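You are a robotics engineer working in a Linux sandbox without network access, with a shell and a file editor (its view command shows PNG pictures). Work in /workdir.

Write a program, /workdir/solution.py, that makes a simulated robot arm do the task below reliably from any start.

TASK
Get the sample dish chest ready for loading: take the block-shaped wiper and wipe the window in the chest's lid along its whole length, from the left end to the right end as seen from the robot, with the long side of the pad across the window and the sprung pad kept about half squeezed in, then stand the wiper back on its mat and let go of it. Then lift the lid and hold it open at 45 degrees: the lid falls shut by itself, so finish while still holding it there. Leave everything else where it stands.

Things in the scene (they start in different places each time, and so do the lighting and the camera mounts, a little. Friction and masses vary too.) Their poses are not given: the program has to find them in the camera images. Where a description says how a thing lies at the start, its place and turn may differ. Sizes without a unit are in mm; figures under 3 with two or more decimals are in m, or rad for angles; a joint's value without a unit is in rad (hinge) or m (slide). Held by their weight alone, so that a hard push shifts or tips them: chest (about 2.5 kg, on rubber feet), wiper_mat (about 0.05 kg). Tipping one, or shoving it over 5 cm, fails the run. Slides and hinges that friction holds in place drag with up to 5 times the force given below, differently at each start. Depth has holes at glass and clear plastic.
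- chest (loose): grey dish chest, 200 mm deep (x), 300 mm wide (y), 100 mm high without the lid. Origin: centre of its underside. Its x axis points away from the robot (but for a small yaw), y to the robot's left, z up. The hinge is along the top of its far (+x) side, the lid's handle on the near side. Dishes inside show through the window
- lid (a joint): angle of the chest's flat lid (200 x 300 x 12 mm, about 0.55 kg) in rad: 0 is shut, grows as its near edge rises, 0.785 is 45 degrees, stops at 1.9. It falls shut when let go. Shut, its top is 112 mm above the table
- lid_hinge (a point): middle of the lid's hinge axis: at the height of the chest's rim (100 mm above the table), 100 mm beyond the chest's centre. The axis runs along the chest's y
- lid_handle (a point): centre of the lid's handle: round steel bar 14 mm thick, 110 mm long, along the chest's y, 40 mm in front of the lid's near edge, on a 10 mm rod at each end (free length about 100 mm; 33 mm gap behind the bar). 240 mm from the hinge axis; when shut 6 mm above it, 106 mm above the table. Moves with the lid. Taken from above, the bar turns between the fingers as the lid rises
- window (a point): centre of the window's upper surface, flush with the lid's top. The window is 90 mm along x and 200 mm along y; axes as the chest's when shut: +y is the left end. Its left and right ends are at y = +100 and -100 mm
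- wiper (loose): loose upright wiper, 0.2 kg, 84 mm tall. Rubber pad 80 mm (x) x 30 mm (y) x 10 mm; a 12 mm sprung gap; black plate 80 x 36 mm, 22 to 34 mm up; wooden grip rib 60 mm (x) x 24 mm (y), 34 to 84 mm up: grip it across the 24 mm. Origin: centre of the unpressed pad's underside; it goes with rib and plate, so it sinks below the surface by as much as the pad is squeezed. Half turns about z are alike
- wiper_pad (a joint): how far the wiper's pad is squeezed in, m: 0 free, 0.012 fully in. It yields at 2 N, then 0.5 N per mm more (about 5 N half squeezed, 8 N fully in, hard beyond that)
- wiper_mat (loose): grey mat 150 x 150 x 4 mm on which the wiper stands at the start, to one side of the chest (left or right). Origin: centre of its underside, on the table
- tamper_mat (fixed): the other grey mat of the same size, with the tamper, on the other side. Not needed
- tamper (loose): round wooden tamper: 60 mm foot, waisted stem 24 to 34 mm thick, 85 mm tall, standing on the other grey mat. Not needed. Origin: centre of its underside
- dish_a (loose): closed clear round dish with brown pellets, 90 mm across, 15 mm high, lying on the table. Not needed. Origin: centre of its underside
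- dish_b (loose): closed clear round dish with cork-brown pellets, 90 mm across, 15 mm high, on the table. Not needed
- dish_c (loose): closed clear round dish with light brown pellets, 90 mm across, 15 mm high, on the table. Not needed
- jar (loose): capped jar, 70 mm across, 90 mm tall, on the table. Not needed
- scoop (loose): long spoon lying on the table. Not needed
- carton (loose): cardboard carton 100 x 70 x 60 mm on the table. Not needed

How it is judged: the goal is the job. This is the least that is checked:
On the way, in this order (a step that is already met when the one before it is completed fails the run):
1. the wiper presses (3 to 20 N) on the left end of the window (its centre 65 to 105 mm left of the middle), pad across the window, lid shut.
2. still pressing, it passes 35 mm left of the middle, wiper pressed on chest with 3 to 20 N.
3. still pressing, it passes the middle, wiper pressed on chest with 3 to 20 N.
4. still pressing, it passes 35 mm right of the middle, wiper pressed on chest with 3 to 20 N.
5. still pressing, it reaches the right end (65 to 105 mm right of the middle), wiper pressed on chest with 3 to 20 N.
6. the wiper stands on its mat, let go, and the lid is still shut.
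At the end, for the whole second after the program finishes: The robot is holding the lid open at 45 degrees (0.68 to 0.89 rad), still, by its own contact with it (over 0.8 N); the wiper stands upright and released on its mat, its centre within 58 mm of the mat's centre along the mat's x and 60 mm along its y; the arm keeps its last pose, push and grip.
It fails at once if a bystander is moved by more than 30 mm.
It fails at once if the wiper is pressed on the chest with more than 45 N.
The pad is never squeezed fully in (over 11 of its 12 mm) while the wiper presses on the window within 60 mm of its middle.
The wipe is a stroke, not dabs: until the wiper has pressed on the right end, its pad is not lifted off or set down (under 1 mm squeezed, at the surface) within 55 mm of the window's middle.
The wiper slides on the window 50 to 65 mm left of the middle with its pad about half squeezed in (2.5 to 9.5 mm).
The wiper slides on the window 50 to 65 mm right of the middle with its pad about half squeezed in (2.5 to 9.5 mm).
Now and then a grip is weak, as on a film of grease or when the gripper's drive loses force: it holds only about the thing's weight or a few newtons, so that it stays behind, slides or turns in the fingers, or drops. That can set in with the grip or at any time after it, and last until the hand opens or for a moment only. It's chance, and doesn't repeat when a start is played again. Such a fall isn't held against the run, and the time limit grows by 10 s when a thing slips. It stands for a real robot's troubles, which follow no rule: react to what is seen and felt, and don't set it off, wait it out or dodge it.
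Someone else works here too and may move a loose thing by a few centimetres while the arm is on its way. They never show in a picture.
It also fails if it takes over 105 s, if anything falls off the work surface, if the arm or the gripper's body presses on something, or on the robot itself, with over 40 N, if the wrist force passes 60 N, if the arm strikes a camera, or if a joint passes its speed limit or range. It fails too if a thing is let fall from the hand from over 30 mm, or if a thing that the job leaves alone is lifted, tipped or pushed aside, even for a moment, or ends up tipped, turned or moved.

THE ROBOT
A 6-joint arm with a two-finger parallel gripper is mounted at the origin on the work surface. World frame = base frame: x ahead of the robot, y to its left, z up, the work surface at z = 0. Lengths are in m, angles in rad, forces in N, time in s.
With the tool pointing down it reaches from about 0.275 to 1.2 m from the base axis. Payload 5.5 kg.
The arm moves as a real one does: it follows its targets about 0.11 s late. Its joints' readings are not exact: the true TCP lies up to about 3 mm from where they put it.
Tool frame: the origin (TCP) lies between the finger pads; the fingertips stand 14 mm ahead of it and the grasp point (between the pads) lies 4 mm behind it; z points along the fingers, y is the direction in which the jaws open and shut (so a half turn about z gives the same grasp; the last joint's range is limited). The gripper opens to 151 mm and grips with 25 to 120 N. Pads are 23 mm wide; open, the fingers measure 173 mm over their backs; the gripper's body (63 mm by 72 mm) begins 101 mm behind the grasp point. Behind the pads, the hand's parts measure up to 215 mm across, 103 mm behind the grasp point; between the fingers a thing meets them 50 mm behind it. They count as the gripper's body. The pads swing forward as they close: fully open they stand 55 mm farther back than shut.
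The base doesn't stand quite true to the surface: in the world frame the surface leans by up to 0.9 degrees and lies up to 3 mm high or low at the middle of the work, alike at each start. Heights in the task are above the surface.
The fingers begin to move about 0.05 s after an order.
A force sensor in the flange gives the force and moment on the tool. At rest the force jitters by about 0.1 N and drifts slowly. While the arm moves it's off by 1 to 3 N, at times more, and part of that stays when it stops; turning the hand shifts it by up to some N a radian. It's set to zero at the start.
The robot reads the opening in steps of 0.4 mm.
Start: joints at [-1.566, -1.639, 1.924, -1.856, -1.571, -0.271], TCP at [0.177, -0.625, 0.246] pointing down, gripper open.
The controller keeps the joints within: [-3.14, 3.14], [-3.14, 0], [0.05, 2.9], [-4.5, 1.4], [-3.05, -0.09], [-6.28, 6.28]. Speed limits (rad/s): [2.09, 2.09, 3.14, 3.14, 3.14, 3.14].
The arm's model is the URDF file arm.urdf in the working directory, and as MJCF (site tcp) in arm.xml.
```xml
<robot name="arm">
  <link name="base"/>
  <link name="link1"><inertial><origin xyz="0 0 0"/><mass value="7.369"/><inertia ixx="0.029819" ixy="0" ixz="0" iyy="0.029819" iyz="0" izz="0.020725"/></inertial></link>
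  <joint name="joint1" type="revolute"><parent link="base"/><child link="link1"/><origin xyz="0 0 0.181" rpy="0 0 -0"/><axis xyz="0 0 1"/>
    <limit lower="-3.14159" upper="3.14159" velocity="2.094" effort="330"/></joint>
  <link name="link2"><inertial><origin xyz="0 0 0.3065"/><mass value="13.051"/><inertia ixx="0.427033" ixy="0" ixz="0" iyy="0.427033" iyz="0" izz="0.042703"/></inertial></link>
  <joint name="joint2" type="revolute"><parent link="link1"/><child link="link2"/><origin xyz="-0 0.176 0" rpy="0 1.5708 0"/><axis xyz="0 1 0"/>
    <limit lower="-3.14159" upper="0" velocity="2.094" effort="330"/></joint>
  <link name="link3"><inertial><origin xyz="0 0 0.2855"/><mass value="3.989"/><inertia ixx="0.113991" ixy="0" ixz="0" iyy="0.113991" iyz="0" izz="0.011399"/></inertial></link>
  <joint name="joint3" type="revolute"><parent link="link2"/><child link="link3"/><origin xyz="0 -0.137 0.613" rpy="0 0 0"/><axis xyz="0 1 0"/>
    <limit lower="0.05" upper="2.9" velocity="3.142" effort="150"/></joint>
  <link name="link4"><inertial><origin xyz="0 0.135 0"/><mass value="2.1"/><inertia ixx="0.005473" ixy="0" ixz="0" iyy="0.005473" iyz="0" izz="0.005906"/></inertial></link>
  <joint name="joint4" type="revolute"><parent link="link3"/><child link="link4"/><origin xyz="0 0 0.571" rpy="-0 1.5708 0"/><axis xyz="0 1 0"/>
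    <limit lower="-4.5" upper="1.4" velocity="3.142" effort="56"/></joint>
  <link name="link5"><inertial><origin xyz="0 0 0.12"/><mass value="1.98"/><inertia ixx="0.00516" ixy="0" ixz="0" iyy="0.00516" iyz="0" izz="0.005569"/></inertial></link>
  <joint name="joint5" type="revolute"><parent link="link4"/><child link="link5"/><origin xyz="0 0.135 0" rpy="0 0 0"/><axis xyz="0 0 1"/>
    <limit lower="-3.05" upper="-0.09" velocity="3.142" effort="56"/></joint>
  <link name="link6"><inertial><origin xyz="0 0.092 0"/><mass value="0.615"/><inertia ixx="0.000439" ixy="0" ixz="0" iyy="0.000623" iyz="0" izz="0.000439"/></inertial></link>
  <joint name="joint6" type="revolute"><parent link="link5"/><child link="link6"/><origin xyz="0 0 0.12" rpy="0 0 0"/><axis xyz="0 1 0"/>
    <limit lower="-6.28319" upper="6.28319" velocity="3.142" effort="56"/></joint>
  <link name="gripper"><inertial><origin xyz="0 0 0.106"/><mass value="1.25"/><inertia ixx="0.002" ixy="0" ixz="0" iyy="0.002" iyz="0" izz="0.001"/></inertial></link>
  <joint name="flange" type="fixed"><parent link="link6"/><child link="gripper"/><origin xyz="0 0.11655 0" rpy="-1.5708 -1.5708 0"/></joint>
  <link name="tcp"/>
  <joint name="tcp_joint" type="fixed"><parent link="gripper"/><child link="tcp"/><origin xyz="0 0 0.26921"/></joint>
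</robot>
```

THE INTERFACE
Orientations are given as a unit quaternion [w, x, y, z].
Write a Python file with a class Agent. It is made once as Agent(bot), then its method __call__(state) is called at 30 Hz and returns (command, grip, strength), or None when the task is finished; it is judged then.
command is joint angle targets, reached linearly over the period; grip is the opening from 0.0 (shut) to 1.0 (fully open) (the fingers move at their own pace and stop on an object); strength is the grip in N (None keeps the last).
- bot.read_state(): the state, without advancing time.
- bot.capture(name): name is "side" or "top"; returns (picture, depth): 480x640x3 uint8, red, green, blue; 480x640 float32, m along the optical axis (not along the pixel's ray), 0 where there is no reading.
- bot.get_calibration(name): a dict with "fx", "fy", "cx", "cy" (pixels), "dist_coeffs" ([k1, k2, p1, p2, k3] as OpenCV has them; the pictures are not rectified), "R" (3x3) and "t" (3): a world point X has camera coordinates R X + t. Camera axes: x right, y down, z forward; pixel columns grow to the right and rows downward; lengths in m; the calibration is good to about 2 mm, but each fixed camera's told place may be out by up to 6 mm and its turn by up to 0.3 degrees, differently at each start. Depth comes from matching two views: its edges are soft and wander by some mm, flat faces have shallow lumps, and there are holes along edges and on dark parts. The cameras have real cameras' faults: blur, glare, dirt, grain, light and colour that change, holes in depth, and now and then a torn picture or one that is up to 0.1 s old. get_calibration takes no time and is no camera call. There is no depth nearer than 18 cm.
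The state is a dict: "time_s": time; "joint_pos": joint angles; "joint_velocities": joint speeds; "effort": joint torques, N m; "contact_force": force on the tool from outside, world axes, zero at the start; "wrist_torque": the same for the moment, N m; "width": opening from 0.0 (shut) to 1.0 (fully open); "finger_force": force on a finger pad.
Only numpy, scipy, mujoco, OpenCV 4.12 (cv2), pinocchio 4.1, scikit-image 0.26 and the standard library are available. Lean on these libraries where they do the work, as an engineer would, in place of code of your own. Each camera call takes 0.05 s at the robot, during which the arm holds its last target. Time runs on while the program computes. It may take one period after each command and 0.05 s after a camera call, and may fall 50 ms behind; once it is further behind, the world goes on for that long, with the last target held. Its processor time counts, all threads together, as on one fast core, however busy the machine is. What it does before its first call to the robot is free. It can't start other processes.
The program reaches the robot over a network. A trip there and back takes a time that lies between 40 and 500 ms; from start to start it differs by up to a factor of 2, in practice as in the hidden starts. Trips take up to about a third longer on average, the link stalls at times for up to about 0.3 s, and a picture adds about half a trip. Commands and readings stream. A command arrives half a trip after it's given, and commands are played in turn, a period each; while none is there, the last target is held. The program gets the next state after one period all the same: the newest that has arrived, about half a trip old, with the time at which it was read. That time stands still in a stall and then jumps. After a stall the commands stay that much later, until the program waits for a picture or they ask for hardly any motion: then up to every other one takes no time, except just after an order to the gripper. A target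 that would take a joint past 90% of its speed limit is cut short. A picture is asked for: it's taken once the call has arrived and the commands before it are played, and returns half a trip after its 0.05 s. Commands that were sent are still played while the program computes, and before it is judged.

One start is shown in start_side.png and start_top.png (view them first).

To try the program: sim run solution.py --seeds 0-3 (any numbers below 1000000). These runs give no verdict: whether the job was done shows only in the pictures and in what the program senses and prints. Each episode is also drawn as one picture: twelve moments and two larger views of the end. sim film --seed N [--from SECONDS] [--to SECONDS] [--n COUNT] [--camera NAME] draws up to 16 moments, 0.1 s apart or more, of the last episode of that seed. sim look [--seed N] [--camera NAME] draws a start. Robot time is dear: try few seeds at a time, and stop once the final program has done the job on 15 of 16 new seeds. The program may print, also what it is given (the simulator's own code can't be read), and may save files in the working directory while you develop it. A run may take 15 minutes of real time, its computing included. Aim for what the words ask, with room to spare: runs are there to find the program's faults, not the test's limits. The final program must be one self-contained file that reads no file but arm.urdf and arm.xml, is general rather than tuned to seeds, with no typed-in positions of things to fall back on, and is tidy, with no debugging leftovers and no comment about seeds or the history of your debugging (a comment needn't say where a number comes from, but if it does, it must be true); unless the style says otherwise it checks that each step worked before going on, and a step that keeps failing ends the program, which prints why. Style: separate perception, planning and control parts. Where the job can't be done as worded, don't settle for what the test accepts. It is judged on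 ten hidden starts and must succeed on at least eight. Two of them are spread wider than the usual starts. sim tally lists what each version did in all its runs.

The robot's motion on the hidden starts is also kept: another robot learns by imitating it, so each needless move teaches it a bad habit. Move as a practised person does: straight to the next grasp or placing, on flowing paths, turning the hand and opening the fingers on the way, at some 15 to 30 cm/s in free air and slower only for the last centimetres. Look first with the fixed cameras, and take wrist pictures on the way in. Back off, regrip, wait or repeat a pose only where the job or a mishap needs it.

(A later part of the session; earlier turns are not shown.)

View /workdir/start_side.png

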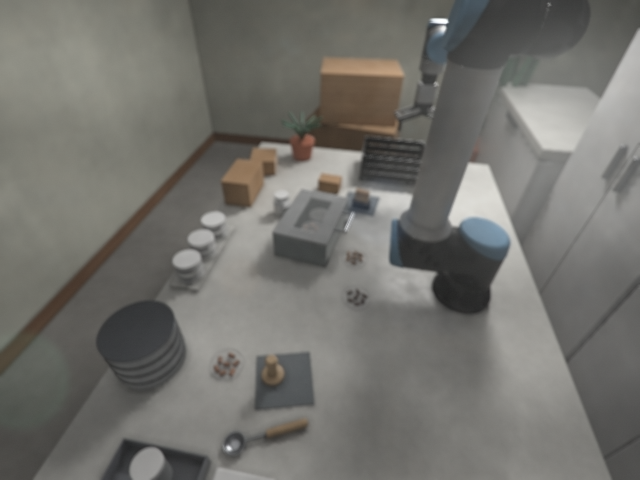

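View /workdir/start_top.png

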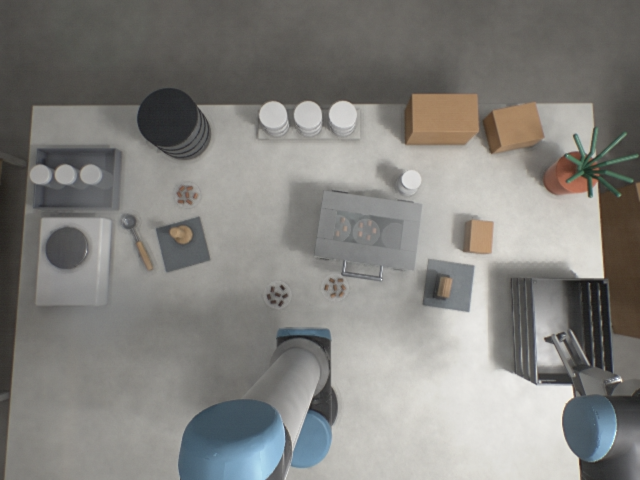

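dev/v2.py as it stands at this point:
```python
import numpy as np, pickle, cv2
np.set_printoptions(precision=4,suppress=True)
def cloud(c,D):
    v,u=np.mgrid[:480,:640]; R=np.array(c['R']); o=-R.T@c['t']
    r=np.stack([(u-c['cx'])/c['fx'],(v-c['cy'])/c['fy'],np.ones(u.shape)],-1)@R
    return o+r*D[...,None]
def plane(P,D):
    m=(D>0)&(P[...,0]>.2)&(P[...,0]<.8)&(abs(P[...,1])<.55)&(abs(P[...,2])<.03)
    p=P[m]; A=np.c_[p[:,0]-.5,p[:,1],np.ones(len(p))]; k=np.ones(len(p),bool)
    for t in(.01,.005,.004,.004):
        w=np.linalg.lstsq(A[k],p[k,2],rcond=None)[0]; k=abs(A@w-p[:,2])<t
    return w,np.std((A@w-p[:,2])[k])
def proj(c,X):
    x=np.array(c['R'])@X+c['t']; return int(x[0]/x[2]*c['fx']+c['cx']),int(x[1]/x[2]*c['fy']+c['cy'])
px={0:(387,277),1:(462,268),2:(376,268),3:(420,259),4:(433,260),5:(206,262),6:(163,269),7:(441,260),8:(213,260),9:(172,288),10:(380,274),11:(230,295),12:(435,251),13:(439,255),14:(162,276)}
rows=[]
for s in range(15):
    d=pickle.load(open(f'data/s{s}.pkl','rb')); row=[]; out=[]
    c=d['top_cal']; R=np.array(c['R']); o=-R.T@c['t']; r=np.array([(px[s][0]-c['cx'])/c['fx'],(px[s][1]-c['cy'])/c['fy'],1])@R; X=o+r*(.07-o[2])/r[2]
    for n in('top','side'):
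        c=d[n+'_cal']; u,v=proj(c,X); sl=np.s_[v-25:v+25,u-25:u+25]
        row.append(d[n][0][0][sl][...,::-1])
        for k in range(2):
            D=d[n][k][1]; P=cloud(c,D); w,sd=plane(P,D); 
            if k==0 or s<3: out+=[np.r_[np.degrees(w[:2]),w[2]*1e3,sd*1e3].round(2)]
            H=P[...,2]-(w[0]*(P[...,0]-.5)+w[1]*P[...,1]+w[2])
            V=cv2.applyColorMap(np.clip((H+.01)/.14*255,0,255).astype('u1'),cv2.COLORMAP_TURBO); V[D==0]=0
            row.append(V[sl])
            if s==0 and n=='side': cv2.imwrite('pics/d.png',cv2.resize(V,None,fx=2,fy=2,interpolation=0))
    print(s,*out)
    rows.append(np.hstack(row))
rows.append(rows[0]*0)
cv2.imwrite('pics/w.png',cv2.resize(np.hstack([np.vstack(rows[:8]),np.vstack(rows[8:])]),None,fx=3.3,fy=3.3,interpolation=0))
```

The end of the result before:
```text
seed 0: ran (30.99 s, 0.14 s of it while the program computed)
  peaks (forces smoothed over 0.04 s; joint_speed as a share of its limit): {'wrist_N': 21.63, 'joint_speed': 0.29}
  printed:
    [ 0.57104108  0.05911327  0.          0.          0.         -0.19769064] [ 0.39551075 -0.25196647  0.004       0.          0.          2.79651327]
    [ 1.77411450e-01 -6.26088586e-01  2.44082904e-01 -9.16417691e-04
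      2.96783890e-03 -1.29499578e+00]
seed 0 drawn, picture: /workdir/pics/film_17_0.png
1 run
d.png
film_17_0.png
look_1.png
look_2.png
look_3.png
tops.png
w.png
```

View /workdir/pics/film_17_0.png

```bash
cd /workdir; cat > dev/show.py <<'E'
import sys,pickle,numpy as np,cv2
np.set_printoptions(precision=1,suppress=True,linewidth=200)
r=pickle.load(open(sys.argv[1],'rb')); step=int(sys.argv[2]) if len(sys.argv)>2 else 4
t0,t1=(float(sys.argv[3]),float(sys.argv[4])) if len(sys.argv)>4 else (0,999)
for tag,st,p,c,g in r['log'][::step]:
    if t0<=st['time_s']<=t1: print('%-8s %5.2f'%(tag,st['time_s']),p[:3]*1e3,'cz %.1f'%(c[2]*1e3),'F',st['contact_force'],'M',st['wrist_torque']*100,'w %.1f ff %.1f'%(st['width']*151,st['finger_force']))
ims=[cv2.putText(np.ascontiguousarray(p[2][0][...,::-1]),'%s %.1f'%(p[0],p[3]['time_s']),(5,20),0,.7,(0,0,255),2) for p in r['pics']]
while len(ims)%3: ims.append(ims[0]*0)
cv2.imwrite('pics/w.png',np.vstack([np.hstack(ims[i:i+3]) for i in range(0,len(ims),3)]))
E
python dev/show.py data/r0.pkl 4
```

View /workdir/pics/w.png

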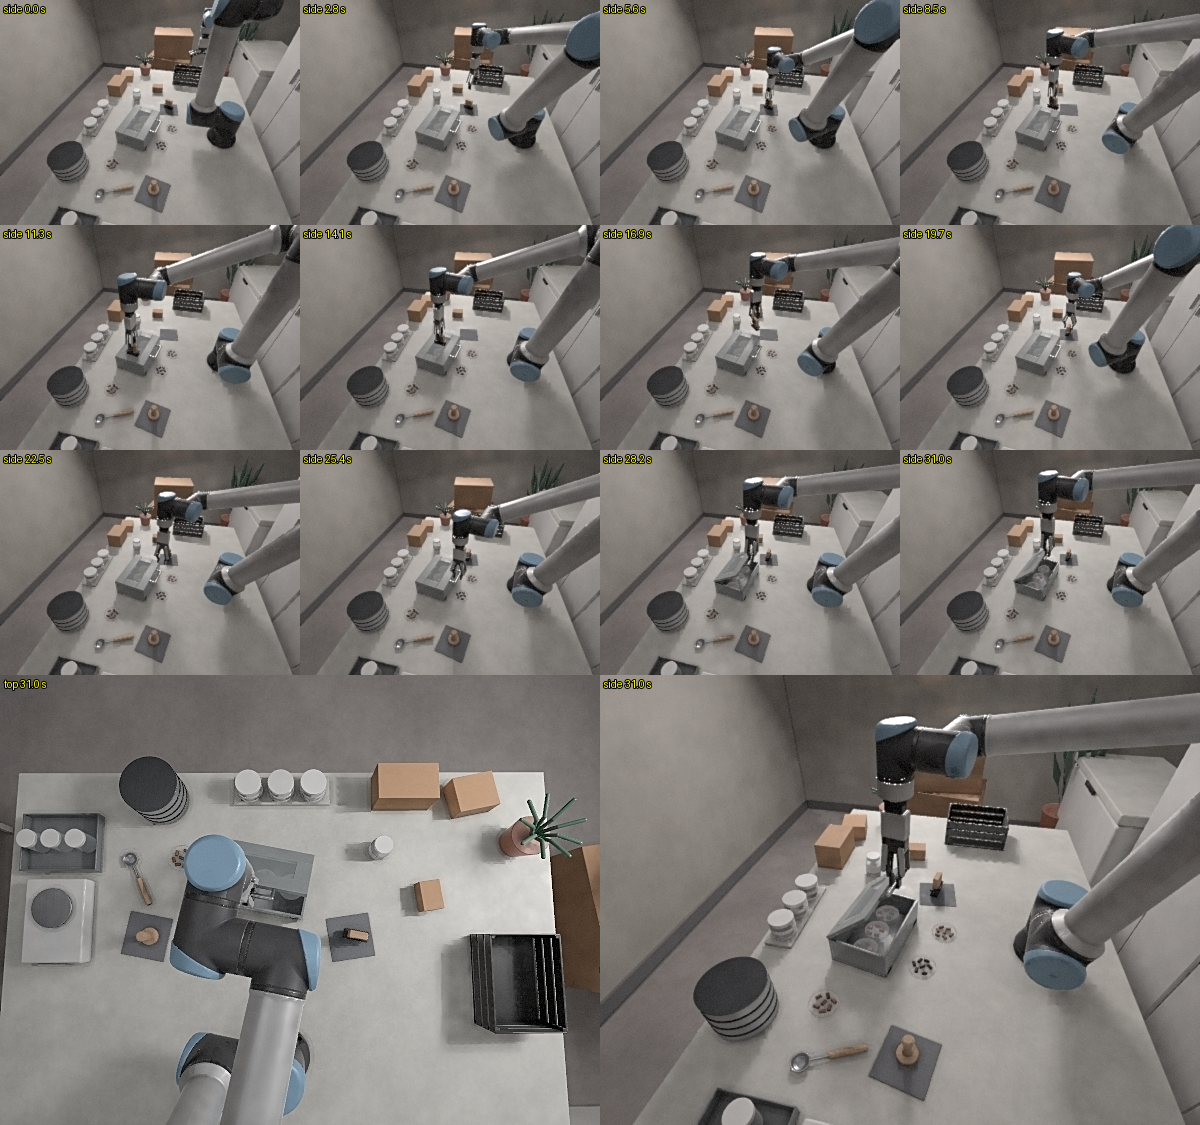

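```text
reach     0.00 [ 177.4 -626.1  244.1] cz 244.1 F [0. 0. 0.] M [-0.  -0.1  0. ] w 151.2 ff 0.0
reach     0.90 [ 177.4 -626.1  244.1] cz 243.7 F [0.  0.  0.3] M [-0.1 -0.1 -0.3] w 151.2 ff 0.0
reach     1.03 [ 177.4 -626.1  244.1] cz 241.9 F [ 0.1 -0.1  0.4] M [-4.4 -0.4 -0.6] w 149.7 ff 0.0
reach     1.14 [ 177.8 -625.4  244. ] cz 238.7 F [-0.3 -0.5 -0.2] M [-12.7   6.5  -0.6] w 137.7 ff 0.0
reach     1.27 [ 181.7 -618.8  243.2] cz 235.1 F [-1.4 -1.3 -0. ] M [-26.4  16.1  -0.8] w 118.9 ff 0.0
reach     1.40 [ 193.3 -599.   241. ] cz 231.4 F [-1.4  0.6 -0.7] M [-17.6  14.5  -0.5] w 93.2 ff 0.0
reach     1.56 [ 214.1 -563.4  237.1] cz 227.8 F [-2.6  0.5  0.1] M [-1.6  6.   0.3] w 75.4 ff 0.0
reach     1.70 [ 231.7 -533.1  233.7] cz 224.2 F [-2.8 -1.1 -0.3] M [-16.9  19.9   0.5] w 75.4 ff 0.0
reach     1.82 [ 245.9 -508.9  231. ] cz 220.6 F [-2.8 -0.  -1.1] M [-6.  11.6  0.8] w 75.4 ff 0.0
reach     1.95 [ 264.4 -477.2  227.4] cz 217.0 F [-1.3  0.1 -0.8] M [ 0.9 11.   1.4] w 75.4 ff 0.0
reach     2.07 [ 280.8 -449.2  224.3] cz 213.4 F [-3.4 -1.1 -0.9] M [-0.9 14.9  0.8] w 75.4 ff 0.0
reach     2.21 [ 300.7 -415.1  220.4] cz 209.8 F [-6.4 -0.5 -0. ] M [-1.  17.   2.2] w 75.4 ff 0.0
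reach     2.36 [ 321.8 -379.   216.3] cz 206.0 F [-5.6 -0.  -0.6] M [-2.4 18.7  2.9] w 75.4 ff 0.0
reach     2.46 [ 335.8 -354.9  213.6] cz 198.8 F [-5.3 -0.7 -0.9] M [-2.8 18.   1.8] w 75.4 ff 0.0
reach     2.60 [ 355.7 -320.8  209.8] cz 184.4 F [-6.3 -2.2 -0.4] M [-3.4 21.1  3. ] w 75.4 ff 0.0
reach     2.72 [ 371.7 -293.3  206.3] cz 165.1 F [-5.5  1.  -1.2] M [ 5.8 16.9  3.8] w 75.4 ff 0.0
reach     2.90 [ 390.3 -261.4  195.2] cz 145.3 F [-5.  -1.   0.9] M [20.8  7.8  4.5] w 75.4 ff 0.0
reach     3.03 [ 394.9 -253.4  179.3] cz 129.6 F [-5.5 -1.7  1.3] M [ 7.4 15.1  4. ] w 75.4 ff 0.0
reach     3.14 [ 395.5 -252.2  163.6] cz 122.8 F [-6.7 -2.1  0.2] M [-5.6 23.5  3.2] w 75.4 ff 0.0
reach     3.29 [ 395.5 -251.9  142.5] cz 122.0 F [-6.7 -1.9 -0.7] M [-5.2 24.2  3.4] w 75.4 ff 0.0
down      4.12 [ 395.5 -252.   122. ] cz 120.8 F [-6.9 -1.9 -0.2] M [-5.4 23.7  3.9] w 75.4 ff 0.0
down      4.24 [ 395.5 -252.   122. ] cz 113.1 F [-7.  -1.8 -0. ] M [-6.1 24.8  4.6] w 75.4 ff 0.0
down      4.40 [ 395.5 -252.   121.8] cz 100.3 F [-7.2 -1.7  0.1] M [-7.6 25.2  4.1] w 75.4 ff 0.0
down      4.53 [ 395.6 -252.1  118.6] cz 87.0 F [-6.5 -1.4  0.4] M [-5.4 23.7  3.6] w 75.4 ff 0.0
down      4.67 [ 395.6 -252.1  109. ] cz 73.8 F [-6.7 -2.5 -0.4] M [-5.2 24.6  4.5] w 75.4 ff 0.0
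down      4.77 [ 395.6 -252.1   99.3] cz 64.4 F [-7.5 -2.8  0. ] M [-6.2 24.7  5.1] w 75.4 ff 0.0
down      4.93 [ 395.5 -252.    82.7] cz 62.0 F [-6.1 -0.9  0. ] M [-5.1 24.8  3.8] w 75.4 ff 0.0
close     5.05 [ 395.5 -251.9   71.7] cz 62.0 F [-6.7 -2.1 -0.5] M [-5.6 23.   5.2] w 75.4 ff 0.0
close     5.17 [ 395.4 -251.8   64.6] cz 62.0 F [-7.4 -3.2 -0.9] M [-7.  24.4  4.3] w 75.4 ff 0.0
close     5.33 [ 395.4 -251.9   62.1] cz 62.0 F [-6.7 -2.  -0.3] M [-6.1 23.2  3.9] w 62.3 ff 0.0
close     5.47 [ 395.5 -252.    62. ] cz 62.0 F [-6.6 -1.7 -0. ] M [-6.6 22.9  4.7] w 41.3 ff 0.0
close     5.59 [ 395.5 -252.    62. ] cz 62.0 F [-7.2 -3.8  0.6] M [-54.7  25.1   4.6] w 22.8 ff 40.7
close     5.73 [ 395.6 -252.    62.1] cz 62.0 F [-6.8 -1.9  1.2] M [-0.6 24.1  4. ] w 22.8 ff 40.6
close     5.86 [ 395.6 -252.    62.1] cz 62.0 F [-6.8 -1.6  0.8] M [-1.4 23.5  4.7] w 22.8 ff 40.6
close     6.00 [ 395.6 -252.    62.1] cz 62.0 F [-6.5 -1.8  0.9] M [ 0.5 23.2  4.1] w 22.8 ff 40.6
close     6.12 [ 395.5 -252.    62.1] cz 62.0 F [-6.9 -1.8  0.8] M [ 0.5 23.8  3.6] w 22.8 ff 40.6
close     6.27 [ 395.6 -252.    62.1] cz 62.0 F [-6.8 -2.1  0.7] M [ 0.1 24.   4. ] w 22.8 ff 40.6
carry     6.39 [ 395.6 -252.    62.1] cz 63.4 F [-6.8 -2.1  0.8] M [-1.  23.8  4.4] w 22.8 ff 40.6
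carry     6.53 [ 395.6 -252.    62.1] cz 73.6 F [-7.  -1.7  0.4] M [ 0.3 22.6  4.5] w 22.8 ff 40.6
carry     6.67 [ 395.5 -252.    62.4] cz 95.5 F [-6.3 -2.1 -0.1] M [-11.   12.    4.2] w 22.8 ff 40.6
carry     6.79 [ 395.3 -251.7   66.3] cz 122.0 F [-7.  -2.1 -3.7] M [-6.9 24.4  5.6] w 22.8 ff 40.2
carry     6.93 [ 395.2 -251.6   81.6] cz 148.7 F [-6.6 -1.7 -2.8] M [-6.6 24.   3.9] w 22.8 ff 40.2
carry     7.07 [ 395.4 -251.8  105.6] cz 175.2 F [-7.  -1.9 -2. ] M [-5.5 24.   3.6] w 22.8 ff 40.2
carry     7.19 [ 395.5 -252.   130.5] cz 198.1 F [-6.6 -1.3 -1.5] M [-6.4 22.6  4.1] w 22.8 ff 40.2
carry     7.33 [ 395.6 -252.   158.1] cz 209.8 F [-6.4 -2.2 -2.6] M [-9.1 23.2  4.3] w 22.8 ff 40.2
carry     7.42 [ 395.7 -251.6  175.3] cz 211.7 F [-7.7 -1.6 -2.3] M [-15.6  30.1   4.1] w 22.8 ff 40.2
carry     7.60 [ 400.3 -242.7  202.3] cz 211.6 F [-7.3 -3.4 -1.3] M [-38.5  37.8   3.7] w 22.8 ff 40.2
carry     7.72 [ 409.7 -223.6  210.2] cz 211.4 F [-8.2 -2.4 -2.1] M [-25.7  33.8   4.6] w 22.8 ff 40.2
carry     7.85 [ 422.5 -197.2  211.5] cz 211.3 F [-6.1 -2.2 -1.6] M [-11.1  23.2   4. ] w 22.8 ff 40.2
carry     8.00 [ 438.7 -163.6  211.4] cz 211.1 F [-7.9 -2.3 -1.9] M [-6.  26.1  4. ] w 22.8 ff 40.2
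carry     8.12 [ 451.5 -137.4  211.3] cz 211.0 F [-7.7 -2.  -1.6] M [-9.6 24.1  4.4] w 22.8 ff 40.2
carry     8.27 [ 467.9 -103.7  211.1] cz 210.8 F [-6.7 -2.1 -2.3] M [-7.6 25.7  4.2] w 22.8 ff 40.2
carry     8.38 [479.7 -79.4 211. ] cz 210.7 F [-7.8 -3.5 -2.4] M [-7.7 27.   4.4] w 22.8 ff 40.2
carry     8.53 [497.1 -43.8 210.8] cz 210.5 F [-7.  -1.2 -2.8] M [-6.5 23.8  5.5] w 22.8 ff 40.2
carry     8.66 [510.7 -15.7 210.7] cz 210.4 F [-7.2 -4.5 -3.4] M [-8.9 26.6  5.3] w 22.8 ff 40.2
carry     8.77 [522.6   8.6 210.6] cz 210.2 F [-5.8 -2.6 -2.4] M [-10.1  25.5   4.5] w 22.8 ff 40.2
carry     8.93 [539.9  44.2 210.4] cz 210.1 F [-8.2 -2.9 -1.2] M [-8.8 26.   4.4] w 22.8 ff 40.2
carry     9.06 [554.5  74.1 210.3] cz 210.0 F [-8.7 -3.3 -1.6] M [-9.3 27.3  4.8] w 22.8 ff 40.2
carry     9.20 [569.7 105.3 210.1] cz 210.0 F [-6.9 -2.9 -2.6] M [ 2.7 19.4  5.6] w 22.8 ff 40.2
press    10.02 [587.6 142.5 209.8] cz 209.7 F [-7.9 -3.3 -1.7] M [-11.6  26.5   3.9] w 22.8 ff 40.2
press    10.18 [587.6 142.5 209.8] cz 204.4 F [-7.5 -3.3 -2.2] M [-11.8  26.8   5.1] w 22.8 ff 40.2
press    10.32 [587.6 142.5 209.7] cz 194.0 F [-7.7 -3.5 -1.8] M [-11.7  26.8   4.7] w 22.8 ff 40.2
press    10.41 [587.7 142.5 208.7] cz 183.6 F [-7.9 -2.6 -1. ] M [-10.4  26.6   4.8] w 22.8 ff 40.2
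press    10.57 [587.8 142.5 200.2] cz 177.2 F [-7.3 -3.3 -1.4] M [-9.9 25.1  4.7] w 22.8 ff 40.2
press    10.72 [587.6 142.5 188.4] cz 175.0 F [-7.4 -3.  -0.5] M [-8.6 25.7  4.8] w 22.8 ff 40.2
press    10.84 [587.4 142.5 180.5] cz 173.0 F [-7.5 -2.8 -2.5] M [-7.7 26.1  6. ] w 22.8 ff 40.2
press    10.94 [587.5 142.5 177.2] cz 171.0 F [-7.2 -2.9 -2.6] M [-9.6 25.7  4.8] w 22.8 ff 40.2
press    11.10 [587.5 142.5 174.4] cz 169.0 F [-7.5 -3.3 -2.3] M [-11.   27.2   5.2] w 22.8 ff 40.2
press    11.24 [587.6 142.5 172.4] cz 167.0 F [-7.6 -2.6 -2.4] M [-10.9  27.4   6.1] w 22.8 ff 40.2
press    11.38 [587.6 142.5 170.4] cz 165.4 F [-9.2 -2.9  0.8] M [-14.2  74.6   5.4] w 22.8 ff 40.6
press    11.48 [587.6 142.4 168.9] cz 165.0 F [-9.2 -2.7  0.8] M [-17.6  91.3   5.1] w 22.8 ff 40.7
press    11.65 [587.7 142.4 166.6] cz 165.0 F [-9.5 -2.8  3.2] M [-24.1 112.8   4.6] w 22.8 ff 40.8
press    11.78 [587.7 142.4 165.4] cz 165.0 F [-9.3 -3.2  3.3] M [-26.4 118.2   4.2] w 22.8 ff 40.9
press    11.92 [587.7 142.4 165.1] cz 165.0 F [-9.4 -3.3  3.3] M [-28.5 127.4   4.6] w 22.8 ff 40.9
press    12.05 [587.7 142.4 165.1] cz 165.0 F [-9.9 -3.2  3.2] M [-28.4 129.6   4. ] w 22.8 ff 40.9
wipe     12.18 [587.7 142.4 165.1] cz 165.0 F [-9.6 -3.   3.3] M [-28.7 129.8   4.7] w 22.8 ff 40.9
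wipe     12.31 [587.7 142.4 165.1] cz 165.0 F [-9.8 -3.1  3.4] M [-27.2 131.    4.2] w 22.8 ff 40.9
wipe     12.43 [587.7 142.4 165.1] cz 165.0 F [-9.4 -2.9  2.8] M [-28.  130.6   4.8] w 22.8 ff 40.9
wipe     12.58 [587.6 142.2 165.1] cz 165.0 F [-8.3 -0.2  3.1] M [84.1 85.4  7. ] w 22.8 ff 41.2
wipe     12.71 [587.4 139.8 165.3] cz 165.0 F [-6.6  0.7  3.4] M [134.7   1.8   6.2] w 22.8 ff 41.3
wipe     12.85 [586.  132.2 165.3] cz 165.0 F [-7.3  0.7  3.3] M [129.1  -0.7   5.8] w 22.8 ff 41.3
wipe     12.97 [584.1 122.9 165.3] cz 165.0 F [-6.   0.1  3.3] M [122.9  -1.6   5.1] w 22.8 ff 41.3
wipe     13.11 [582.  112.5 165.3] cz 165.0 F [-6.8  1.   2.8] M [124.2   0.9   5.4] w 22.8 ff 41.3
wipe     13.25 [580.1 102.7 165.3] cz 165.0 F [-6.9  0.8  2.8] M [129.2  -0.    5.6] w 22.8 ff 41.3
wipe     13.38 [578.1  92.8 165.3] cz 165.0 F [-6.5  0.6  2.4] M [124.8   0.7   5.4] w 22.8 ff 41.3
wipe     13.52 [576.   82.4 165.3] cz 165.0 F [-7.3  1.5  3.3] M [124.5   1.7   5.2] w 22.8 ff 41.3
wipe     13.62 [574.4  74.6 165.3] cz 165.0 F [-7.1  0.7  2.1] M [122.6   0.5   5. ] w 22.8 ff 41.3
wipe     13.78 [571.8  61.5 165.3] cz 165.0 F [-6.9  0.7  3.7] M [125.5   1.    5.4] w 22.8 ff 41.3
wipe     13.89 [570.1  53.  165.3] cz 165.0 F [-6.9  0.7  2.7] M [125.8   0.8   5. ] w 22.8 ff 41.3
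wipe     14.05 [567.6  40.6 165.3] cz 165.0 F [-7.3  1.2  3.1] M [125.5   0.8   5.5] w 22.8 ff 41.3
wipe     14.18 [565.6  30.7 165.3] cz 165.0 F [-7.1  1.   3.5] M [124.8   0.9   5.3] w 22.8 ff 41.3
wipe     14.31 [563.5  20.3 165.3] cz 165.0 F [-6.9  0.9  3.4] M [125.9   1.6   6. ] w 22.8 ff 41.3
wipe     14.43 [561.7  11.1 165.3] cz 165.0 F [-7.1  0.3  2.6] M [125.1   1.9   6.1] w 22.8 ff 41.3
wipe     14.57 [559.3  -0.6 165.3] cz 165.0 F [-6.6  0.2  3.4] M [126.    1.    5.3] w 22.8 ff 41.3
wipe     14.72 [557.2 -11.5 165.3] cz 165.0 F [-7.  -0.2  3.2] M [121.8   2.5   5.8] w 22.8 ff 41.3
wipe     14.84 [555.6 -19.1 165.3] cz 165.0 F [-7.3 -0.1  2.7] M [114.8   3.4   5.2] w 22.8 ff 41.3
wipe     14.98 [554.8 -23.2 165.3] cz 165.0 F [-7.3  0.4  2.8] M [120.2   2.    6. ] w 22.8 ff 41.3
wipe     15.09 [554.7 -23.9 165.3] cz 165.0 F [-7.2  0.5  3.4] M [124.    1.1   5.9] w 22.8 ff 41.3
wipe     15.22 [554.6 -24.  165.3] cz 165.0 F [-6.9  0.5  3.1] M [126.7  -0.9   5.2] w 22.8 ff 41.3
back     15.38 [554.6 -24.  165.3] cz 165.0 F [-6.9  0.5  3.2] M [125.7  -1.5   5.9] w 22.8 ff 41.3
back     15.51 [554.6 -24.  165.3] cz 166.4 F [-7.1  0.3  3.1] M [126.5  -0.8   5.7] w 22.8 ff 41.3
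back     15.65 [554.6 -24.  165.3] cz 173.1 F [-6.8  0.1  3.2] M [126.3  -0.6   5. ] w 22.8 ff 41.3
back     15.78 [554.6 -24.  165.6] cz 185.0 F [-6.7  0.6  2.3] M [122.1 -14.1   4.8] w 22.8 ff 41.3
back     15.92 [554.5 -24.1 169.3] cz 196.9 F [-6.  -0.8 -0.3] M [ 54.5 -20.9   4.6] w 22.8 ff 40.8
back     16.05 [554.1 -24.1 178.1] cz 203.4 F [-7.6 -3.2 -2.8] M [-8.6 27.5  5.1] w 22.8 ff 40.2
back     16.18 [553.8 -24.9 190.2] cz 204.5 F [-6.7 -2.7 -1.2] M [-1.3 14.   5.1] w 22.8 ff 40.2
back     16.32 [550.2 -30.2 199.2] cz 204.2 F [-6.2 -0.8 -1.5] M [16.8  9.6  5.7] w 22.8 ff 40.2
back     16.40 [544.5 -38.5 202.7] cz 203.9 F [-7.4 -1.8 -1.1] M [13.3 10.4  5.3] w 22.8 ff 40.2
back     16.57 [525.8 -65.3 204.3] cz 203.6 F [-7.8 -3.5 -2.2] M [-45.8  47.2   1.1] w 22.8 ff 40.2
back     16.71 [513.7 -82.4 204.1] cz 203.3 F [-4.6  1.5 -2. ] M [15.1  4.8  3.2] w 22.8 ff 40.2
back     16.84 [ 498.4 -104.4  203.8] cz 203.0 F [-2.7  0.2 -2. ] M [ 1.  12.3  1.8] w 22.8 ff 40.2
back     16.98 [ 482.3 -127.5  203.5] cz 202.7 F [-3.5  0.3 -2. ] M [0.6 9.9 1. ] w 22.8 ff 40.2
back     17.10 [ 467.2 -149.3  203.2] cz 202.3 F [-0.7  0.6 -1.4] M [0.9 6.5 0.2] w 22.8 ff 40.2
back     17.25 [ 449.  -175.3  202.9] cz 197.8 F [-0.9  0.2 -1.6] M [1.3 2.8 1.3] w 22.8 ff 40.2
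back     17.38 [ 433.8 -197.1  202.6] cz 182.0 F [ 0.3 -0.3 -3.4] M [ 0.6 -1.5  0.1] w 22.8 ff 40.2
back     17.49 [ 419.8 -217.2  202.1] cz 157.1 F [ 2.1 -0.1 -3. ] M [-8.7 -0.4 -0.3] w 22.8 ff 40.2
back     17.62 [ 406.  -237.4  198.4] cz 130.5 F [ 2.  -0.5 -1.9] M [-24.1   7.9  -0.5] w 22.8 ff 40.2
back     17.77 [ 397.6 -249.6  182.2] cz 104.3 F [ 2.  -1.6 -1.1] M [-21.5   3.8   0. ] w 22.8 ff 40.2
back     17.92 [ 395.7 -251.9  156.5] cz 83.8 F [ 3.2 -0.2 -1.5] M [-6.7 -7.4  0.4] w 22.8 ff 40.2
back     18.00 [ 395.6 -252.   139.9] cz 73.5 F [ 2.2 -0.3 -2.1] M [-4.2 -8.4 -0. ] w 22.8 ff 40.2
back     18.18 [ 395.5 -251.9  105.7] cz 69.0 F [ 2.7 -1.8 -3.4] M [-3.9 -9.3  0.3] w 22.8 ff 40.2
back     18.30 [ 395.3 -251.7   86.1] cz 65.0 F [ 4.1 -1.7 -2.6] M [-5.1 -9.9 -0.4] w 22.8 ff 40.2
back     18.38 [ 395.3 -251.7   78.6] cz 61.8 F [ 3.2 -0.7 -1.8] M [-3.1 -9.4  0.5] w 22.8 ff 40.2
back     18.58 [ 395.4 -251.8   68.8] cz 60.2 F [ 2.9 -1.2 -1.6] M [-4.3 -9.6  0.1] w 22.8 ff 40.2
back     18.72 [ 395.4 -251.8   64.9] cz 60.0 F [ 2.6 -1.3 -1.9] M [-4.7 -7.3  0.3] w 22.8 ff 40.2
back     18.84 [ 395.4 -251.8   61.9] cz 60.0 F [ 2.1 -0.5  0.3] M [16.7  8.3  0.7] w 22.8 ff 40.6
back     18.96 [ 395.5 -251.9   60.5] cz 60.0 F [ 2.8 -1.   1.6] M [19.5 11.9  0.7] w 22.8 ff 40.7
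back     19.08 [ 395.5 -252.    60.1] cz 60.0 F [ 2.6 -0.9  1.7] M [21.9 13.7  0.1] w 22.8 ff 40.7
open     19.23 [ 395.5 -252.    60. ] cz 60.0 F [ 2.7 -0.4  2.2] M [22.3 13.7  1.2] w 22.8 ff 40.7
open     19.38 [ 395.5 -252.    60.1] cz 60.0 F [ 2.5 -0.7  1.7] M [24.2 13.6 -0. ] w 22.8 ff 40.7
open     19.52 [ 395.5 -252.    60. ] cz 60.0 F [ 3.4 -1.4  0.4] M [ -4.3 -10.   -0.7] w 34.4 ff 0.0
open     19.62 [ 395.5 -252.    60. ] cz 60.0 F [ 3.7 -1.3  0. ] M [ -4.2 -11.1   1. ] w 51.5 ff 0.0
tohandle 19.77 [ 395.5 -252.    60. ] cz 60.0 F [ 3.2 -1.4  0.1] M [ -4.3 -10.8  -0.2] w 52.9 ff 0.0
tohandle 19.90 [ 395.5 -252.    60. ] cz 62.8 F [ 3.2 -1.3 -0. ] M [ -3.9 -10.9   0.1] w 52.9 ff 0.0
tohandle 20.04 [ 395.5 -252.    60. ] cz 76.2 F [ 3.4 -1.4  0.4] M [ -3.6 -11.    0.7] w 52.9 ff 0.0
tohandle 20.16 [ 395.5 -251.9   60.3] cz 100.0 F [ 3.7 -1.5 -0.4] M [-3.3 -9.7 -0.1] w 52.9 ff 0.0
tohandle 20.29 [ 395.3 -251.8   64.7] cz 126.7 F [ 3.  -1.3 -1.3] M [-3.6 -9.   1. ] w 52.9 ff 0.0
tohandle 20.45 [ 395.3 -251.8   83.7] cz 151.6 F [ 2.4 -0.6 -1.6] M [-3.9 -9.   0.1] w 52.9 ff 0.0
tohandle 20.58 [ 395.5 -252.   108.7] cz 167.5 F [ 3.8 -1.2 -0.3] M [ -2.7 -10.4   0.6] w 52.9 ff 0.0
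tohandle 20.69 [ 395.6 -252.1  130.2] cz 171.8 F [ 4.  -1.2 -0.7] M [-3.4 -9.5  0.2] w 52.9 ff 0.0
tohandle 20.81 [ 395.7 -252.2  151.3] cz 172.0 F [ 1.7 -1.8  0.8] M [-4.6 -7.6  0.1] w 52.9 ff 0.0
tohandle 20.97 [ 395.8 -252.3  168.3] cz 171.9 F [ 3.4 -1.8  0.4] M [-3.6 -8.9  0.6] w 52.9 ff 0.0
tohandle 21.10 [ 395.7 -252.1  171.8] cz 171.5 F [ 2.9 -1.3  0.2] M [-5.7 -9.  -0.7] w 47.8 ff 0.0
tohandle 21.20 [ 395.7 -250.9  172. ] cz 171.0 F [ 2.8 -2.   0.4] M [-17.   -6.6   0. ] w 36.2 ff 0.0
tohandle 21.38 [ 397.4 -235.9  171.7] cz 170.4 F [ 2.4 -2.9  0.1] M [-31.7  -6.    0.4] w 35.9 ff 0.0
tohandle 21.49 [ 400.1 -213.1  171.3] cz 169.8 F [ 2.  -2.2 -0.7] M [-15.3  -7.   -0.3] w 35.9 ff 0.0
tohandle 21.63 [ 403.8 -180.1  170.7] cz 169.2 F [ 3.1 -1.5 -0.7] M [-10.9  -7.    0.4] w 35.9 ff 0.0
tohandle 21.78 [ 407.5 -147.   170.2] cz 168.6 F [ 3.3 -1.3 -0. ] M [-21.5  -5.8  -0.7] w 35.9 ff 0.0
tohandle 21.92 [ 410.8 -118.1  169.6] cz 168.0 F [ 2.6 -1.3  1.4] M [-10.7  -5.2  -0.3] w 35.9 ff 0.0
tohandle 22.05 [414.3 -87.8 169.1] cz 167.5 F [ 2.5 -1.9  0.3] M [-8.7 -7.1 -0.9] w 35.9 ff 0.0
tohandle 22.15 [417.1 -63.2 168.7] cz 166.8 F [ 2.8 -1.1 -0.9] M [-4.6 -9.9 -0. ] w 35.9 ff 0.0
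tohandle 22.15 [417.1 -63.2 168.7] cz 164.8 F [ 2.8 -1.1 -0.9] M [-4.6 -9.9 -0. ] w 35.9 ff 0.0
tohandle 22.44 [424.1   1.  167.5] cz 157.8 F [ 2.9  1.4 -0.3] M [ 38.3 -11.9   0.3] w 35.9 ff 0.0
tohandle 22.58 [426.   15.9 167.3] cz 147.7 F [ 1.8 -3.2  0.1] M [-35.3  -3.   -0.8] w 35.9 ff 0.0
tohandle 22.71 [429.2  43.9 166.6] cz 142.0 F [ 3.7 -1.   0.5] M [  0.7 -10.2  -0.1] w 35.9 ff 0.0
tohandle 22.85 [432.3  71.5 163.2] cz 141.0 F [ 3.9  0.5 -0.1] M [ 21.5 -11.3  -0.5] w 35.9 ff 0.0
hdown    23.81 [433.8  86.6 141. ] cz 140.6 F [ 2.6 -1.   0.1] M [-4.7 -8.8  0.7] w 35.9 ff 0.0
hdown    23.98 [433.8  86.6 141. ] cz 137.0 F [ 2.7 -1.2  0.2] M [-4.1 -8.7  0.7] w 35.9 ff 0.0
hdown    24.06 [433.8  86.6 141. ] cz 131.7 F [ 2.8 -1.2 -0.1] M [-4.1 -8.4  0.4] w 35.9 ff 0.0
hdown    24.06 [433.8  86.6 141. ] cz 126.3 F [ 2.8 -1.2 -0.1] M [-4.1 -8.4  0.4] w 35.9 ff 0.0
hdown    24.38 [433.7  86.6 138.2] cz 121.0 F [ 3.1 -1.6  0.1] M [ -7.3 -10.4   0.4] w 35.9 ff 0.0
hdown    24.48 [433.9  86.6 137.8] cz 115.7 F [ 2.8 -1.4  0.4] M [-4.4 -9.   0.1] w 35.9 ff 0.0
hdown    24.62 [433.8  86.6 133.2] cz 110.3 F [ 3.4 -1.2  0.5] M [-3.8 -9.2 -0.1] w 35.9 ff 0.0
hdown    24.77 [433.8  86.6 127.3] cz 105.6 F [ 2.4 -1.   0.2] M [-3.7 -8.8  1. ] w 35.9 ff 0.0
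hdown    24.92 [433.8  86.6 121.6] cz 104.0 F [ 2.9 -1.3 -0.1] M [-5.6 -8.6  0.9] w 35.9 ff 0.0
hclose   25.01 [433.8  86.6 117.9] cz 104.0 F [ 2.6 -1.9  0.1] M [-4.5 -9.9  0.3] w 35.9 ff 0.0
hclose   25.13 [433.8  86.6 112.9] cz 104.0 F [ 3.2 -1.3 -0.2] M [ -4.9 -10.   -0.3] w 35.9 ff 0.0
hclose   25.30 [433.7  86.6 106.7] cz 104.0 F [ 2.8 -1.4 -0. ] M [-4.5 -8.4  0.3] w 35.9 ff 0.0
hclose   25.44 [433.7  86.6 104.3] cz 104.0 F [ 3.2 -1.2 -0.2] M [ -4.6 -10.6   0.2] w 33.3 ff 0.0
hclose   25.58 [433.   86.8 103.8] cz 104.0 F [ 2.2 -0.2 18.1] M [40.8 64.2  4.3] w 12.0 ff 26.0
hclose   25.70 [433.5  86.7 104.1] cz 104.0 F [-5.8  0.6 11.7] M [ 76.5 344.    3.4] w 12.0 ff 24.9
hclose   25.78 [433.5  86.7 104.1] cz 104.0 F [-5.5  1.  11.6] M [ 76.  344.9   3.6] w 12.0 ff 24.9
lift     25.98 [433.5  86.7 104.1] cz 104.0 F [-5.7  0.9 11.7] M [ 75.2 344.    3.4] w 12.0 ff 24.9
lift     26.12 [433.5  86.7 104.1] cz 105.4 F [-5.9  0.7 11.6] M [ 75.7 344.1   3.9] w 12.0 ff 24.9
lift     26.24 [433.5  86.7 104.1] cz 112.1 F [-5.9  0.7 11.5] M [ 75.6 341.8   4.2] w 12.0 ff 24.9
lift     26.38 [433.4  86.7 104.3] cz 123.9 F [-0.3 -0.3  0.9] M [ 45.7 140.4   4.6] w 12.0 ff 24.7
lift     26.49 [433.4  86.8 106.6] cz 137.1 F [ 2.2 -0.1 -3.4] M [36.  33.3  4.7] w 12.0 ff 24.9
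lift     26.63 [433.8  86.7 115.3] cz 150.2 F [ 0.   1.1 -4.8] M [ 62.2 110.    3.6] w 12.0 ff 24.9
lift     26.78 [435.2  86.5 129.2] cz 163.1 F [-2.4  0.2 -3.9] M [ 92.7 207.2   3.7] w 12.0 ff 25.0
lift     26.90 [436.9  86.1 140.5] cz 175.8 F [-3.8  1.4 -3.5] M [107.2 253.1   3.6] w 12.0 ff 25.0
lift     26.92 [437.1  86.1 142.2] cz 188.3 F [-3.3  1.9 -3.6] M [108.1 252.    3.3] w 12.0 ff 25.0
lift     27.17 [442.4  85.  164. ] cz 200.5 F [-4.8  1.3 -0.4] M [100.9 313.3   4.4] w 12.0 ff 24.9
lift     27.32 [443.1  84.9 167. ] cz 212.4 F [-0.2  1.1 -5.4] M [ 77.5 152.3   4.1] w 11.6 ff 24.9
lift     27.42 [445.4  84.4 174.6] cz 223.9 F [-5.4  1.6 -1.3] M [112.8 320.6   3.4] w 11.6 ff 25.1
lift     27.58 [451.2  83.3 189.9] cz 235.0 F [-5.4  1.8 -0.4] M [106.3 353.9   4.2] w 11.6 ff 24.9
lift     27.72 [456.6  82.2 202.1] cz 245.8 F [-6.7  1.9 -0.4] M [107.3 384.3   3.5] w 11.6 ff 24.9
lift     27.82 [461.1  81.3 211. ] cz 256.0 F [-6.4  1.9  0.6] M [107.  392.5   4.7] w 11.6 ff 24.8
lift     27.97 [468.5  79.8 224. ] cz 265.1 F [-6.6  0.5  0.9] M [102.9 387.5   4.1] w 11.6 ff 24.8
lift     28.09 [475.3  78.4 234.5] cz 270.5 F [-6.1  1.6  2.1] M [106.8 399.4   3.4] w 11.6 ff 24.8
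lift     28.20 [481.6  77.2 243.3] cz 271.8 F [-8.4  1.6  2.7] M [110.6 427.4   3.7] w 11.6 ff 24.8
lift     28.37 [492.   75.1 256.3] cz 271.9 F [-8.2  1.9  5.2] M [111.9 432.5   4.5] w 11.6 ff 24.7
lift     28.42 [495.1  74.5 259.9] cz 271.9 F [-9.5  1.7  6. ] M [117.4 455.    4.4] w 11.6 ff 24.7
lift     28.42 [495.1  74.5 259.9] cz 271.9 F [-9.5  1.7  6. ] M [117.4 455.    4.4] w 11.6 ff 24.7
lift     28.78 [506.   72.3 271.6] cz 271.9 F [-8.3  2.3  6.9] M [123.3 460.7   4.3] w 11.6 ff 24.7
```

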